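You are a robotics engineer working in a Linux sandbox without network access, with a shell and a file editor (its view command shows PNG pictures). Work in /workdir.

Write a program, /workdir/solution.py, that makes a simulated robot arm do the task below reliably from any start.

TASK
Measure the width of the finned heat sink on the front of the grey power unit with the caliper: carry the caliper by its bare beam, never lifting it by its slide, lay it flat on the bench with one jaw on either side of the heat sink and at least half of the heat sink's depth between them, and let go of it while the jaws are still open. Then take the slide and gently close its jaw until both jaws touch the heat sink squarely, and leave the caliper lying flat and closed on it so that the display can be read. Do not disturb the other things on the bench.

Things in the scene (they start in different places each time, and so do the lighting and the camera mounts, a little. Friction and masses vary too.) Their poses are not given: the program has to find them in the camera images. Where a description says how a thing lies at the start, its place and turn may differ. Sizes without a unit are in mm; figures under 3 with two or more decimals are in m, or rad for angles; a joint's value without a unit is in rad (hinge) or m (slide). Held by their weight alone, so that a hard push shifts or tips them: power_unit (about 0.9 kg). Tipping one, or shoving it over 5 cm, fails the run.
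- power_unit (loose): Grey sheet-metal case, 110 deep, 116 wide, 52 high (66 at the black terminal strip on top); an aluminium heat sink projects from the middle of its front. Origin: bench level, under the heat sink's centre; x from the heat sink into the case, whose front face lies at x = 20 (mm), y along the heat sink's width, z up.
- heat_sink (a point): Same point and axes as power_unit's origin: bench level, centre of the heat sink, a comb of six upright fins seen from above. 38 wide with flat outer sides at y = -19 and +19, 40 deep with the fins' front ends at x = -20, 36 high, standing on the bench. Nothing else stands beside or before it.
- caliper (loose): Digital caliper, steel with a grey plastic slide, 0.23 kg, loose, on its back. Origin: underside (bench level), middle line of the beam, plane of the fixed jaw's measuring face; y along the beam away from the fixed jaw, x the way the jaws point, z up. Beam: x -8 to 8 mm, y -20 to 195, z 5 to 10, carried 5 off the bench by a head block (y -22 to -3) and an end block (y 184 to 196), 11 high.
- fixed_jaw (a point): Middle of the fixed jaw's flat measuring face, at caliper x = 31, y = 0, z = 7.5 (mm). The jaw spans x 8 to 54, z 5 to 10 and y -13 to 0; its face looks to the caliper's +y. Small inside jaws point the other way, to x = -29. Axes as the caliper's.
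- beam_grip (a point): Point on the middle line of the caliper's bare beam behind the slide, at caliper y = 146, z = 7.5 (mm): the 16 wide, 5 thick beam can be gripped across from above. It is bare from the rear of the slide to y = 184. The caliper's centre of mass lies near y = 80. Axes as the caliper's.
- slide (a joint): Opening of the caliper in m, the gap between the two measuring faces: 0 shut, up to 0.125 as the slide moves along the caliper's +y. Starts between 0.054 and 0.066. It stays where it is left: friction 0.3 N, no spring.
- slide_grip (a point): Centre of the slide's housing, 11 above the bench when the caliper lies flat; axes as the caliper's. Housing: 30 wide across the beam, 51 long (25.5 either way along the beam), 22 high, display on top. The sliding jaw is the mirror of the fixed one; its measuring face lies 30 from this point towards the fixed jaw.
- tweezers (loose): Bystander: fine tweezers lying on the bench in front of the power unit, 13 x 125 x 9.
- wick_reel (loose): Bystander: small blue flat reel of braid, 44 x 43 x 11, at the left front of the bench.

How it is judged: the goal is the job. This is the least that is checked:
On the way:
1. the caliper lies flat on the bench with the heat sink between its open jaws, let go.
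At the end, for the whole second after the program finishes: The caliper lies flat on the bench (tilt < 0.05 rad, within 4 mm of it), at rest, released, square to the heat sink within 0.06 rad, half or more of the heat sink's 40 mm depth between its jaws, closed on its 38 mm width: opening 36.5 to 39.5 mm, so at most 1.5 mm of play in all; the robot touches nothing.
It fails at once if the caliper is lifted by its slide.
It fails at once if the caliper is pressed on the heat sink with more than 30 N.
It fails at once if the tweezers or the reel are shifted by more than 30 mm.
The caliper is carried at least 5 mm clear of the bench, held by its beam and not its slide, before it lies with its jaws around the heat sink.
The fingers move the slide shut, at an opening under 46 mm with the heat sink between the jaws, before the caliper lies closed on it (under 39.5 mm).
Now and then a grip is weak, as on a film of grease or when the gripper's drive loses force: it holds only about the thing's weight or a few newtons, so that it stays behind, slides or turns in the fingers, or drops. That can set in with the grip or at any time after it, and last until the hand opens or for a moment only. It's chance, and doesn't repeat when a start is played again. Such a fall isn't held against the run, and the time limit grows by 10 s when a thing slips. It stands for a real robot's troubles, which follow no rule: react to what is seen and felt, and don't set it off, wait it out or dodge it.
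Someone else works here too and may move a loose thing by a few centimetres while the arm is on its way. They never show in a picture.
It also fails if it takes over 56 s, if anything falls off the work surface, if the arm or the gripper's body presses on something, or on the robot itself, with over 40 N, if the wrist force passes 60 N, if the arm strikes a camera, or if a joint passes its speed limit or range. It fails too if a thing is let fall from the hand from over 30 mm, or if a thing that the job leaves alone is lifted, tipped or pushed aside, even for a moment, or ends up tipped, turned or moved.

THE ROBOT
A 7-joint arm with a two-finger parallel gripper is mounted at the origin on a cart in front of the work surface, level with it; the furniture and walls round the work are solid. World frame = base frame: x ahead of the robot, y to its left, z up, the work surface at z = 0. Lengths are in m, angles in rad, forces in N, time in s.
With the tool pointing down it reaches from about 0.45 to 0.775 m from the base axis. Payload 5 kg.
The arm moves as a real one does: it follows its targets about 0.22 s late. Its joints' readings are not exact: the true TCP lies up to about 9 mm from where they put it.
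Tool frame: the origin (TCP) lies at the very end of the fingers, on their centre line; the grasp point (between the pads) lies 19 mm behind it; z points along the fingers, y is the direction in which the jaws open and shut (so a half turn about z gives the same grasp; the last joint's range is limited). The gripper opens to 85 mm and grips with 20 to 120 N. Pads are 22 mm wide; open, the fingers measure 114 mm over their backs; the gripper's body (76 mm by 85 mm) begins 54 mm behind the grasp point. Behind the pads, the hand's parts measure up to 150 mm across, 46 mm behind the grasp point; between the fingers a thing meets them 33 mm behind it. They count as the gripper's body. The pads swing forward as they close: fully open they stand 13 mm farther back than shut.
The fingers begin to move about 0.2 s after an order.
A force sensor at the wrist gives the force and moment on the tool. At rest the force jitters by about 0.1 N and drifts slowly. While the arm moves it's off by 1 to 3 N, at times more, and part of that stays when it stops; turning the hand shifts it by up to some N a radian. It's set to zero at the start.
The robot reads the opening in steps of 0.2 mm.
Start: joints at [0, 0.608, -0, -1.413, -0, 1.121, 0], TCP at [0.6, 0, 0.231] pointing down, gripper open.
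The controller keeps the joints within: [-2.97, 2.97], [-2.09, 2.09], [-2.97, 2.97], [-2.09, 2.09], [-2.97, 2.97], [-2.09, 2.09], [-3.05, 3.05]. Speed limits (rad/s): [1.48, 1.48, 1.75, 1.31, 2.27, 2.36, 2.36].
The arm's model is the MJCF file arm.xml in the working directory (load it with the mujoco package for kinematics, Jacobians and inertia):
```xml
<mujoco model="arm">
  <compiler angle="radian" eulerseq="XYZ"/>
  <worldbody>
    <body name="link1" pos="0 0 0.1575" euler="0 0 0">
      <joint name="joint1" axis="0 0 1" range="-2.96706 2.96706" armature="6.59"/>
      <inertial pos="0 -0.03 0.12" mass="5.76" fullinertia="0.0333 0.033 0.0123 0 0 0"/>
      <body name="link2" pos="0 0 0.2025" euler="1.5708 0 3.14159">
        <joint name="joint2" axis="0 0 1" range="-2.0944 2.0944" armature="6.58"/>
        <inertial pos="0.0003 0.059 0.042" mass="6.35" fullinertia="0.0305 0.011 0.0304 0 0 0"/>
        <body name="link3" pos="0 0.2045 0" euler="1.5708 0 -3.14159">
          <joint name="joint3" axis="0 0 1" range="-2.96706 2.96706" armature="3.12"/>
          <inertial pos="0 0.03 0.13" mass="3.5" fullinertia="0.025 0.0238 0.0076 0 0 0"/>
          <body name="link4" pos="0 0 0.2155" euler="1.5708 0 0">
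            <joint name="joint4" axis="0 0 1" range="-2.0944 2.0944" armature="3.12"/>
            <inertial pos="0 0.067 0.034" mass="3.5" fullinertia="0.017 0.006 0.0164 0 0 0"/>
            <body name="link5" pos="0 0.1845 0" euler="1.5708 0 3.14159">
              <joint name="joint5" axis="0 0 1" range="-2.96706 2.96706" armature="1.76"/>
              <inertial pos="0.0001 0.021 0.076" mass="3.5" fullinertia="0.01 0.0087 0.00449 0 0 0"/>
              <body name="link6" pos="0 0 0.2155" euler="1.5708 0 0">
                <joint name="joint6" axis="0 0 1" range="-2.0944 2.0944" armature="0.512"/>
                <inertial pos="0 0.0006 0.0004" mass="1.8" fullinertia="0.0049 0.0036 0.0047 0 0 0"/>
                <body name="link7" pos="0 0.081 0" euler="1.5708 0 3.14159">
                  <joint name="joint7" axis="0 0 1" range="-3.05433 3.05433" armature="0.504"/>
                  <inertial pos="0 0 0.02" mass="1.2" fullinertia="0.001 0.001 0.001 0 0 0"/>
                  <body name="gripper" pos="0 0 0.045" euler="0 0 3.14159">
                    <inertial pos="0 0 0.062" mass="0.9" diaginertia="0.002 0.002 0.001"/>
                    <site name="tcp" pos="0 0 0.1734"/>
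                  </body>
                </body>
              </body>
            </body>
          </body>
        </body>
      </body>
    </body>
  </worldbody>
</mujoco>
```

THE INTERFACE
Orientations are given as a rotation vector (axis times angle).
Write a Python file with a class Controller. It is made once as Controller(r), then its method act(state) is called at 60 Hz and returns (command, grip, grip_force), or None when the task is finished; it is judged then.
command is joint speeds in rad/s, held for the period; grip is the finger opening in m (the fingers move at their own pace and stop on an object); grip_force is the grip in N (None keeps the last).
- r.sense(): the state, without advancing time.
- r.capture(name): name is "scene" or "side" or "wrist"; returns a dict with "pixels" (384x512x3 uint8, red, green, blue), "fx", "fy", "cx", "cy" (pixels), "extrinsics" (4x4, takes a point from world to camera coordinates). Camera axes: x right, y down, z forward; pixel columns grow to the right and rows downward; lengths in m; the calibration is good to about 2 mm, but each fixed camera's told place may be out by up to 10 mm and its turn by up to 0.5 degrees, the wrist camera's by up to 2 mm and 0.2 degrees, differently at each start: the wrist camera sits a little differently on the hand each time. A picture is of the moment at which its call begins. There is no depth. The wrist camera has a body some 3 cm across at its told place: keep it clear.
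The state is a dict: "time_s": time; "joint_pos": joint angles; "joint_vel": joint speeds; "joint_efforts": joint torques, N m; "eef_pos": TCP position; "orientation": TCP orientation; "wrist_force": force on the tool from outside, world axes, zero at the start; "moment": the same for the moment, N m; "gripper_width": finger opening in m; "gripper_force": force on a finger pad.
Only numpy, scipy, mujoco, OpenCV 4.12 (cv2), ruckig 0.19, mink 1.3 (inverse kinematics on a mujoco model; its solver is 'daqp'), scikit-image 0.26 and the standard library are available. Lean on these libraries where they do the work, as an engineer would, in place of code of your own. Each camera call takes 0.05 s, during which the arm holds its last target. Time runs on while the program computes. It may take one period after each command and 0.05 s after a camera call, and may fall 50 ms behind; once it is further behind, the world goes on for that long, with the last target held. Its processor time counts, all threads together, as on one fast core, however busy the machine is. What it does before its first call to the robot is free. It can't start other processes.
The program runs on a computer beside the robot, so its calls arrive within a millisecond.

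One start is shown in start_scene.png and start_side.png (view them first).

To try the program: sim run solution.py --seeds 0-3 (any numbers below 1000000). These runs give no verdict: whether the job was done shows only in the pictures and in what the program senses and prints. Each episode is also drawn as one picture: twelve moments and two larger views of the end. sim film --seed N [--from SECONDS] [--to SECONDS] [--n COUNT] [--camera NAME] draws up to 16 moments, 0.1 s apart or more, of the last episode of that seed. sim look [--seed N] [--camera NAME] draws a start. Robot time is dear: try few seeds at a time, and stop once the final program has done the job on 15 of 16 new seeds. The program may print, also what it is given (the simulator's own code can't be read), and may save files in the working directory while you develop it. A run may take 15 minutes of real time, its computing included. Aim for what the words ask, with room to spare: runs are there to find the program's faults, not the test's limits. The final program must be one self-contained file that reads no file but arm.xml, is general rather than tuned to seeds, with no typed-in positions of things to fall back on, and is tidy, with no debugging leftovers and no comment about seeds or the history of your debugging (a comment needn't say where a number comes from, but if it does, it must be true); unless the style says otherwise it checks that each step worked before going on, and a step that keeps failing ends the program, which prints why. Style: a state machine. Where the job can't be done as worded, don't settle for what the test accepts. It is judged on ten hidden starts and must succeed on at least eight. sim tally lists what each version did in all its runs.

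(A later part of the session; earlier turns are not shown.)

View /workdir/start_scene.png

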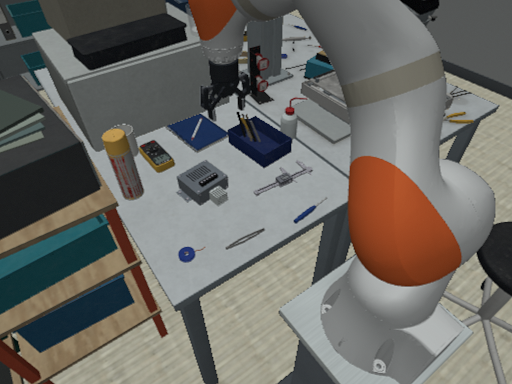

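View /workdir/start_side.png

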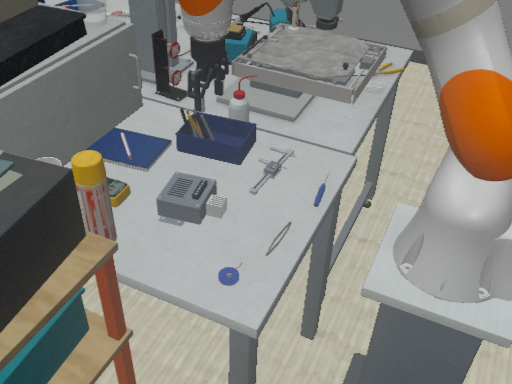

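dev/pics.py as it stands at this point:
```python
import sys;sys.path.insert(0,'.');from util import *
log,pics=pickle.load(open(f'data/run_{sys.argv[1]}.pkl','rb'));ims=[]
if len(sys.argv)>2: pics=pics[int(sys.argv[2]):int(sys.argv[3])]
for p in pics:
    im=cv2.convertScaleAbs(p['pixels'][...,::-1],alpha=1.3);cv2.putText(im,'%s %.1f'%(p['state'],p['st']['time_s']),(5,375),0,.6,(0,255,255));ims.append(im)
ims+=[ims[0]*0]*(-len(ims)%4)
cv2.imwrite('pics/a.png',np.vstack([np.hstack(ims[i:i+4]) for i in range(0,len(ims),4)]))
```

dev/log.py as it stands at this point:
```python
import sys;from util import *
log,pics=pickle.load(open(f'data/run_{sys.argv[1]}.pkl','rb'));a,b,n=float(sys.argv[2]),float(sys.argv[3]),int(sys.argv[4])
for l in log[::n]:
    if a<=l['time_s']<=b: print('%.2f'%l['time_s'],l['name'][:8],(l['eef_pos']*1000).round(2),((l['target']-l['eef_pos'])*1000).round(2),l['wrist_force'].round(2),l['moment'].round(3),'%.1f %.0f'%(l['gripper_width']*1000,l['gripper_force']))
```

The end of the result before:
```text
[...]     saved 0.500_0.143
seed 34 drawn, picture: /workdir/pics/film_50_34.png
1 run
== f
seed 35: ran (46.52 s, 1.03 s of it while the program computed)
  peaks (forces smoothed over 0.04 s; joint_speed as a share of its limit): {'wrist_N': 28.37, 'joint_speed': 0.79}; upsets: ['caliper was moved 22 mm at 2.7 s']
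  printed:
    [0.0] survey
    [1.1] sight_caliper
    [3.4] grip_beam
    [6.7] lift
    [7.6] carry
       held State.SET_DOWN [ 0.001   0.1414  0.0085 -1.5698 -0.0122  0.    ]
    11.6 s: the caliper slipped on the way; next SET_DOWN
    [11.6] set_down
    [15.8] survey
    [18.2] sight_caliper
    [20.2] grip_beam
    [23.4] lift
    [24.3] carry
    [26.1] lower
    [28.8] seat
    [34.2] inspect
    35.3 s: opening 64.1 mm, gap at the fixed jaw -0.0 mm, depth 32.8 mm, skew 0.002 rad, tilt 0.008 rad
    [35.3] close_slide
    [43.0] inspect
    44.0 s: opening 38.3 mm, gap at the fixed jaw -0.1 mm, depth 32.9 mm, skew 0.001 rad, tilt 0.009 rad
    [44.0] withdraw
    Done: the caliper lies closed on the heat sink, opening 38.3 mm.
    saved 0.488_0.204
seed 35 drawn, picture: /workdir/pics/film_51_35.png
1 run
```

```bash
cd /workdir; python dev/pics.py 0.564_0.111 4 12; cp pics/a.png pics/b.png; python dev/pics.py 0.612_0.156 5 13; cp pics/a.png pics/c.png;  python dev/pics.py 0.488_0.204 4 8; python -c "
import cv2,numpy as np
cv2.imwrite('pics/a.png',np.vstack([cv2.imread('pics/%s.png'%k) for k in 'bca']))"; python dev/log.py 0.564_0.111 9.8 15.5 9; echo; python dev/log.py 0.612_0.156 25.5 29.5 8; echo;  python dev/log.py 0.488_0.204 9 15.5 9; grep -e "cal True" -e "unit True" data/f_c.txt
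```

View /workdir/pics/a.png

```text
9.81 carry [462.9  -97.52  84.95] [10.07 40.6  -0.1 ] [ 0.53 -1.66 -3.08] [ 0.032 -0.06  -0.012] 13.7 59
9.96 carry [469.85 -71.12  84.85] [11.44 47.2  -0.13] [ 0.03 -2.32 -3.57] [ 0.089 -0.062 -0.002] 13.7 59
10.11 carry [477.9  -40.05  84.75] [11.7  49.13 -0.15] [-1.81  0.39 -1.74] [ 0.111 -0.058 -0.005] 13.7 59
10.26 carry [486.15  -7.61  84.61] [11.76 49.69 -0.14] [-0.55  1.79 -2.45] [ 0.099 -0.054  0.022] 15.6 9
10.41 carry [494.45  25.22  84.49] [ 8.57 36.76 -0.09] [-0.45 -0.2  -2.12] [ 0.03  -0.01  -0.004] 15.8 7
10.56 carry [500.21  49.33  84.41] [ -3.29 -13.33   0.05] [ 0.7   3.48 -2.08] [ 0.266 -0.063  0.009] 15.8 7
10.71 carry [498.45  42.13  84.39] [ -4.91 -20.57   0.11] [ 0.54  1.32 -1.91] [ 0.156 -0.06   0.01 ] 15.8 7
10.86 carry [495.19  28.21  84.44] [-1.66 -6.65  0.06] [-0.15 -1.57 -1.96] [-0.005 -0.017  0.002] 15.8 7
11.11 set_down [493.68  22.31  84.46] [-0.1  -0.59 -0.02] [-0.17 -0.24 -1.36] [ 0.058 -0.032  0.001] 15.8 7
11.26 set_down [493.59  21.98  84.39] [ 0.55  2.02 -0.86] [-0.23 -0.67 -1.55] [ 0.028 -0.021 -0.005] 15.8 7
11.41 set_down [493.85  23.13  83.85] [ 0.38  1.21 -0.46] [ 0.04 -0.72 -1.42] [-0.025  0.031 -0.01 ] 15.8 7
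11.56 set_down [494.05  23.98  83.48] [ 0.18  0.35 -0.4 ] [-0.13 -0.67 -1.25] [-0.061  0.047 -0.013] 15.8 7
11.71 set_down [494.15  24.26  83.06] [ 0.09  0.05 -5.66] [ 0.13 -0.01 -0.32] [ 0.026  0.04  -0.017] 15.8 7
11.86 set_down [494.27  24.33  79.41] [ -0.01  -0.07 -12.35] [ 0.05 -0.37 -0.02] [-0.001  0.    -0.004] 15.8 7
12.01 set_down [494.29  24.32  71.4 ] [ -0.01  -0.1  -14.84] [ 0.1   0.4  -0.63] [-0.009  0.004 -0.011] 15.8 7
12.16 set_down [494.31  24.29  61.57] [  0.    -0.11 -15.51] [ 0.18  0.38 -0.85] [-0.006  0.014 -0.004] 15.8 7
12.31 set_down [494.34  24.24  51.25] [ -0.01  -0.11 -15.69] [ 1.03 -0.19 -1.4 ] [-0.016  0.005 -0.008] 15.8 7
12.46 set_down [494.35  24.2   40.79] [  0.01  -0.12 -15.72] [-0.2   0.14 -1.86] [-0.016  0.008 -0.003] 15.8 7
12.61 set_down [494.36  24.15  30.36] [  0.01  -0.1  -12.9 ] [ 0.25  0.13 -1.7 ] [-0.015  0.008  0.001] 15.8 7
12.76 set_down [494.32  24.11  21.81] [ 0.06 -0.07 -5.33] [ 0.04  0.06 -1.42] [-0.028  0.009 -0.003] 15.8 7
12.91 set_down [494.28  24.09  17.94] [ 0.1  -0.04 -1.46] [-0.3  -0.35 -1.48] [ 0.002  0.007 -0.002] 15.8 7
13.06 set_down [494.31  24.06  16.84] [ 0.07 -0.02 -0.36] [-0.15 -0.42 -0.92] [-0.009  0.017 -0.012] 15.8 7
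13.21 set_down [494.34  24.08  16.56] [ 0.04 -0.03 -0.49] [-0.18 -0.15 -0.95] [-0.007  0.003 -0.001] 15.8 7
13.36 set_down [494.33  24.07  16.2 ] [ 0.04 -0.02 -1.32] [-0.21 -0.24 -1.02] [-0.015  0.016 -0.013] 15.8 7
13.51 set_down [494.34  24.08  15.34] [ 0.04 -0.04 -1.66] [ 0.11 -0.33 -1.04] [-0.006  0.004  0.   ] 15.8 7
13.66 set_down [494.33  24.07  14.22] [ 0.04 -0.03 -1.74] [ 0.01  0.06 -1.18] [-0.009  0.    -0.014] 15.8 7
13.81 set_down [494.32  24.08  13.04] [ 0.06 -0.03 -1.76] [ 0.1  -0.2  -1.28] [-0.021  0.005 -0.004] 15.8 7
13.96 set_down [494.33  24.08  11.85] [ 0.05 -0.04 -1.77] [ 0.02 -0.22 -1.09] [-0.016  0.015  0.003] 15.8 7
14.11 set_down [494.32  24.07  10.65] [ 0.06 -0.03 -1.44] [ 0.11 -0.29 -1.41] [-0.007  0.003 -0.004] 15.8 7
14.26 set_down [494.32  24.07   9.69] [ 0.05 -0.03 -0.51] [-0.08 -0.41 -0.98] [-0.007  0.006 -0.003] 15.8 7
14.41 set_down [494.33  24.06   9.29] [ 0.05 -0.01 -0.12] [-0.06  0.08 -1.11] [-0.009  0.01  -0.004] 15.8 7
14.56 set_down [494.32  24.07   9.18] [ 0.05 -0.03 -0.  ] [-0.09  0.16 -1.11] [-0.004  0.005 -0.008] 15.8 7
14.71 set_down [494.32  24.1    9.16] [ 0.06 -0.05  0.02] [-0.06  0.15 -0.88] [-0.002  0.006 -0.002] 15.8 7
14.86 set_down [494.35  24.05   9.17] [ 0.02 -0.01  0.2 ] [-0.22 -0.36  0.04] [ 0.01  -0.002 -0.002] 31.0 0
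15.01 set_down [494.32  24.06   9.44] [ 0.06 -0.02  5.99] [-0.15 -0.19 -0.12] [0.009 0.001 0.001] 31.0 0
15.16 set_down [494.29  24.06  13.35] [ 0.09 -0.01 15.32] [ 0.29 -0.57 -0.33] [ 0.005  0.007 -0.002] 31.0 0
15.31 set_down [494.37  24.06  23.11] [ 0.   -0.01 14.12] [-0.   -0.15  0.63] [ 0.004  0.002 -0.003] 31.0 0
15.46 survey [494.48  24.05  32.42] [-0.1  -0.    5.58] [ 0.15 -0.71  0.31] [0.007 0.002 0.008] 31.0 0

25.50 lift [578.04 269.08  11.75] [0.06 0.02 0.29] [ 0.    0.32 -2.59] [ 0.149  0.007 -0.006] 13.7 59
25.63 lift [578.05 269.06  11.89] [0.06 0.04 0.16] [-0.15  0.3  -2.63] [ 0.15   0.009 -0.009] 13.7 59
25.82 seat [578.05 269.08  11.94] [0.22 0.5  0.13] [-0.06  0.22 -2.62] [ 0.154  0.013 -0.013] 13.7 59
25.95 seat [578.15 269.32  11.96] [0.91 2.53 0.23] [-0.38 -0.03 -2.6 ] [ 0.139  0.011 -0.008] 13.7 59
26.08 seat [578.61 270.66  12.03] [1.37 3.86 0.29] [-0.25 -0.47 -2.48] [ 0.144  0.007 -0.003] 13.7 59
26.22 seat [579.35 272.85  12.12] [1.56 4.34 0.34] [-0.43  0.49 -2.11] [ 0.147  0.015 -0.013] 13.7 59
26.35 seat [580.24 275.37  12.27] [1.58 4.42 0.32] [-0.08  0.46 -3.37] [ 0.162 -0.002 -0.008] 13.7 59
26.48 seat [581.13 277.96  12.4 ] [1.14 3.13 0.27] [ 0.2   0.62 -2.36] [ 0.163  0.009 -0.011] 13.7 59
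26.62 seat [581.79 279.91  12.49] [0.49 1.22 0.17] [ 0.47  0.48 -2.53] [ 0.161 -0.008 -0.01 ] 13.7 59
26.75 seat [582.08 280.72  12.54] [0.2  0.41 0.13] [ 0.02  0.23 -2.57] [ 0.15   0.007 -0.01 ] 13.7 59
26.88 seat [582.16 280.99  12.55] [0.12 0.14 0.11] [-0.21  0.22 -2.63] [ 0.152  0.003 -0.008] 13.7 59
27.02 seat [582.21 281.07  12.58] [0.09 0.25 0.09] [-0.14  0.27 -2.52] [ 0.145  0.007 -0.003] 13.7 59
27.15 seat [582.21 281.19  12.55] [0.11 0.4  0.12] [-0.12  0.22 -2.44] [0.154 0.014 0.008] 13.7 59
27.28 seat [582.25 281.4   12.56] [0.1  0.46 0.11] [-0.13  0.34 -2.53] [ 0.15   0.014 -0.004] 13.7 59
27.42 seat [582.27 281.64  12.55] [0.11 0.49 0.12] [-0.06  0.04 -2.41] [0.153 0.011 0.001] 13.7 59
27.55 seat [582.29 281.91  12.56] [0.11 0.49 0.11] [-0.07  0.28 -2.47] [ 0.155  0.017 -0.008] 13.7 59
27.68 seat [582.29 282.18  12.54] [0.13 0.48 0.12] [-0.2   0.06 -2.55] [ 0.146  0.005 -0.013] 13.7 59
27.82 seat [582.33 282.45  12.56] [0.12 0.47 0.11] [-0.26  0.15 -2.55] [ 0.144  0.008 -0.018] 13.7 59
27.95 seat [582.37 282.73  12.57] [0.11 0.46 0.1 ] [ 0.11  0.11 -2.38] [ 0.153  0.012 -0.006] 13.7 59
28.08 seat [582.4  282.97  12.57] [0.1  0.49 0.1 ] [ 0.02  0.2  -2.64] [0.152 0.011 0.001] 13.7 59
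28.22 seat [582.43 283.25  12.56] [0.1  0.48 0.11] [-0.06 -0.08 -2.65] [0.151 0.01  0.003] 13.7 59
28.35 seat [582.44 283.5   12.56] [0.11 0.49 0.11] [-0.4   0.09 -2.64] [ 0.155  0.007 -0.   ] 13.7 59
28.48 seat [582.46 283.77  12.56] [0.1  0.34 0.11] [-0.19  0.1  -2.54] [ 0.153  0.008 -0.005] 13.7 59
28.62 seat [582.48 283.97  12.55] [0.09 0.14 0.12] [-0.14  0.11 -2.47] [ 0.153  0.012 -0.012] 13.7 59
28.75 seat [582.48 284.06  12.55] [0.09 0.05 0.12] [-0.02  0.19 -2.59] [ 0.156  0.012 -0.002] 13.7 59
28.88 seat [582.49 284.07  12.57] [ 0.07  0.04 -0.03] [-0.07  0.31 -2.57] [ 0.148  0.006 -0.001] 13.7 59
29.02 seat [582.52 284.09  12.5 ] [ 0.05  0.03 -0.48] [-0.05  0.23 -2.52] [ 0.148  0.006 -0.002] 13.7 59
29.15 seat [582.51 284.08  12.18] [ 0.07  0.03 -0.7 ] [-0.33 -0.   -2.26] [ 0.16   0.008 -0.006] 13.7 59
29.28 seat [582.5  284.05  11.7 ] [ 0.09  0.06 -0.75] [ 0.11  0.11 -2.52] [ 0.158  0.002 -0.003] 13.7 59
29.42 seat [582.51 284.08  11.2 ] [ 0.09  0.03 -0.78] [-0.25  0.08 -2.1 ] [0.132 0.013 0.003] 13.7 59

9.09 carry [ 445.52 -172.61   81.72] [-0.07  7.17  0.1 ] [-0.1  -0.25 -1.99] [ 0.087  0.006 -0.011] 13.7 59
9.24 carry [ 445.36 -167.86   81.73] [-0.15 20.86  0.09] [-0.53 -0.77 -1.88] [ 0.048  0.    -0.013] 13.7 59
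9.39 carry [ 445.39 -154.21   81.77] [-0.55 36.36  0.05] [-1.02 -0.77 -0.33] [-0.054  0.001 -0.007] 16.2 0
9.54 carry [ 445.35 -130.42   81.77] [-0.93 45.54  0.04] [-1.24 -0.3  -1.33] [ 0.137 -0.012 -0.002] 13.5 60
9.69 carry [ 445.21 -100.21   81.78] [-1.21 48.34  0.03] [-0.45  0.04 -4.02] [ 0.101  0.019 -0.013] 13.5 60
9.84 carry [444.91 -68.    81.79] [-1.34 49.13  0.02] [-1.79  0.53 -2.06] [ 0.115  0.016 -0.   ] 13.5 60
9.99 carry [444.54 -35.22  81.78] [-1.39 49.35  0.02] [-0.3   0.89 -1.95] [ 0.117  0.014 -0.004] 13.5 60
10.14 carry [444.14  -2.32  81.79] [-1.4  49.45  0.02] [-0.22 -0.64 -1.27] [ 0.126  0.012 -0.008] 13.5 60
10.29 carry [443.72  30.63  81.78] [-1.4  49.49  0.02] [-1.51 -1.37 -2.45] [ 0.116  0.017 -0.001] 13.5 60
10.44 carry [443.28  63.54  81.76] [-1.38 49.59  0.04] [-0.87  0.   -2.61] [ 0.116  0.011 -0.002] 13.5 60
10.59 carry [442.88  96.49  81.76] [-1.4  49.64  0.03] [-0.18 -0.5  -3.15] [0.129 0.022 0.003] 13.5 60
10.74 carry [442.49 129.44  81.77] [-1.44 49.64  0.02] [-1.1   0.05 -2.31] [ 0.124  0.027 -0.01 ] 13.5 60
10.89 carry [442.07 162.3   81.76] [-1.38 45.32  0.02] [-0.89  0.84 -2.05] [ 0.14   0.033 -0.004] 13.5 60
11.04 carry [441.53 192.35  81.74] [-1.06 32.94  0.04] [-0.05  1.49 -3.12] [ 0.191  0.029 -0.006] 13.5 60
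11.19 carry [440.98 214.5   81.74] [-0.59 17.31  0.04] [-0.3   2.29 -2.95] [ 0.199  0.037 -0.005] 13.5 60
11.34 carry [440.56 226.5   81.75] [-0.17  5.58  0.03] [-0.02  1.15 -1.37] [ 0.182  0.04  -0.006] 13.5 60
11.49 carry [440.37 230.59  81.74] [0.01 1.48 0.05] [ 0.05  0.07 -1.97] [ 0.146  0.032 -0.001] 13.5 60
11.69 set_down [440.32 231.83  81.74] [ 0.06  0.24 -0.02] [-0.29 -0.02 -1.9 ] [ 0.128  0.037 -0.013] 13.5 60
11.84 set_down [440.36 231.99  81.62] [-0.01 -0.14 -2.97] [-0.23  0.08 -1.89] [ 0.116  0.04  -0.007] 13.5 60
11.99 set_down [440.35 231.94  79.76] [-0.02 -0.28 -3.97] [ 0.42 -0.03 -2.85] [ 0.132  0.028 -0.003] 13.5 60
12.14 set_down [440.27 231.72  77.13] [ 0.07 -0.07 -1.38] [-0.36  0.18 -2.16] [ 0.119  0.042 -0.   ] 13.5 60
12.29 set_down [440.27 231.67  76.09] [ 0.07 -0.02 -1.61] [-0.27  0.2  -2.08] [ 0.124  0.04  -0.002] 13.5 60
12.44 set_down [440.32 231.67  74.83] [ 0.03 -0.02 -8.41] [-0.32  0.06 -1.55] [ 0.133  0.025 -0.008] 13.5 60
12.59 set_down [440.36 231.7   69.46] [  0.    -0.04 -13.54] [ 0.14 -0.2  -2.46] [ 0.121  0.025 -0.006] 13.5 60
12.74 set_down [440.36 231.71  60.58] [  0.02  -0.06 -15.16] [ 0.22 -0.03 -0.86] [ 0.119  0.032 -0.007] 13.5 60
12.89 set_down [440.37 231.69  50.49] [  0.03  -0.04 -15.57] [-0.28  0.75 -1.54] [ 0.116  0.027 -0.004] 13.5 60
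13.04 set_down [440.39 231.68  40.11] [  0.02  -0.03 -15.69] [-0.46 -0.35 -2.06] [ 0.125  0.034 -0.003] 13.5 60
13.19 set_down [440.41 231.68  29.65] [  0.01  -0.03 -14.08] [-0.12  0.36 -2.47] [ 0.126  0.038 -0.005] 13.5 60
13.34 set_down [440.36 231.67  20.37] [ 0.06 -0.02 -6.73] [-0.88  0.1  -2.67] [ 0.127  0.034 -0.007] 13.5 60
13.49 set_down [440.33 231.62  15.58] [ 0.1   0.03 -1.94] [ 0.11 -0.13 -2.66] [0.12  0.036 0.   ] 13.5 60
13.64 set_down [440.37 231.64  14.13] [ 0.05  0.01 -0.49] [-0.4   0.34 -1.82] [ 0.099  0.034 -0.013] 13.5 60
13.79 set_down [440.37 231.66  13.74] [ 0.05 -0.01 -0.31] [-0.25  0.21 -1.68] [ 0.083  0.029 -0.005] 13.5 60
13.94 set_down [440.38 231.66  13.48] [ 0.05 -0.01 -1.17] [-0.07  0.27 -1.64] [ 0.071  0.033 -0.006] 13.5 60
14.09 set_down [440.39 231.65  12.73] [ 0.03  0.   -1.62] [-0.18  0.06 -1.45] [ 0.056  0.018 -0.014] 13.5 60
14.24 set_down [440.39 231.65  11.65] [ 0.03 -0.   -1.74] [-0.16  0.27 -1.3 ] [ 0.024  0.011 -0.003] 13.5 60
14.39 set_down [440.39 231.65  10.48] [ 0.03 -0.   -1.77] [-0.12  0.42 -0.78] [-0.005 -0.003  0.006] 13.5 60
14.54 set_down [440.4  231.67   9.3 ] [ 0.02 -0.02 -1.79] [-0.52  0.6  -0.36] [-0.028  0.007  0.013] 13.5 60
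14.69 set_down [440.46 231.69   9.03] [-0.06 -0.02  0.15] [-5.25 -2.34 24.97] [-0.663  1.133  0.015] 13.5 62
14.84 set_down [440.42 231.67   9.19] [-0.02 -0.   -0.01] [-2.5  -1.13 10.29] [-0.387  0.523  0.009] 13.5 61
14.99 set_down [440.39 231.67   9.23] [ 0.01  0.   -0.05] [-1.38 -0.74  5.61] [-0.271  0.289  0.007] 13.5 60
15.14 set_down [440.4  231.66   9.2 ] [-0.    0.01 -0.02] [-0.33  0.02  0.02] [ 0.018  0.012 -0.003] 19.4 0
15.29 set_down [440.39 231.68   9.19] [ 0.01 -0.01  0.66] [-0.07  0.02  0.04] [ 0.013  0.017 -0.006] 31.0 0
15.44 set_down [440.36 231.66   9.81] [0.04 0.01 8.19] [-0.22 -0.28  0.03] [0.014 0.005 0.006] 31.0 0
       cal True [ 0.4269 -0.2452  0.0038 -0.2125 -0.0006 -0.006 ] 0.0647 162
       cal True [ 0.427  -0.2438  0.0041 -0.2106 -0.0006 -0.006 ] 0.0644 112
       cal True [ 0.4269 -0.2436  0.0038 -0.208  -0.0006 -0.006 ] 0.0644 87
       unit True [ 0.6089  0.1598  0.0062 -0.0935 -0.0009 -0.0139] [129 129]
       cal True [ 0.5661  0.1264  0.0053 -0.0981 -0.0009 -0.0135] 0.0656 164
       cal True [ 0.5652  0.1271  0.0058 -0.097  -0.0009 -0.0135] 0.0655 117
       cal True [ 0.5656  0.1271  0.0057 -0.0846 -0.0009 -0.0135] 0.0655 91
       cal True [ 0.5699  0.1416  0.0054 -0.0919 -0.0009 -0.0135] 0.0657 122
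       unit True [ 0.6086  0.1601  0.0063 -0.0934 -0.001  -0.0151] [154 156]
       cal True [ 0.5691  0.1422  0.0059 -0.0921 -0.001  -0.0151] 0.0654 117
       cal True [ 0.5693  0.1423  0.0058 -0.0914 -0.001  -0.0151] 0.0655 91
       cal True [ 0.5667  0.145   0.0054 -0.0899 -0.001  -0.0151] 0.0656 122
       unit True [ 0.6087  0.1602  0.0062 -0.0943 -0.0014 -0.0159] [138 142]
       cal True [ 0.5664  0.1453  0.0054 -0.0898 -0.0014 -0.0159] 0.0656 118
       cal True [ 0.5669  0.1447  0.0053 -0.0846 -0.0014 -0.0159] 0.0385 121
       unit True [ 0.6086  0.1602  0.0062 -0.0933 -0.001  -0.0161] [145 147]
```

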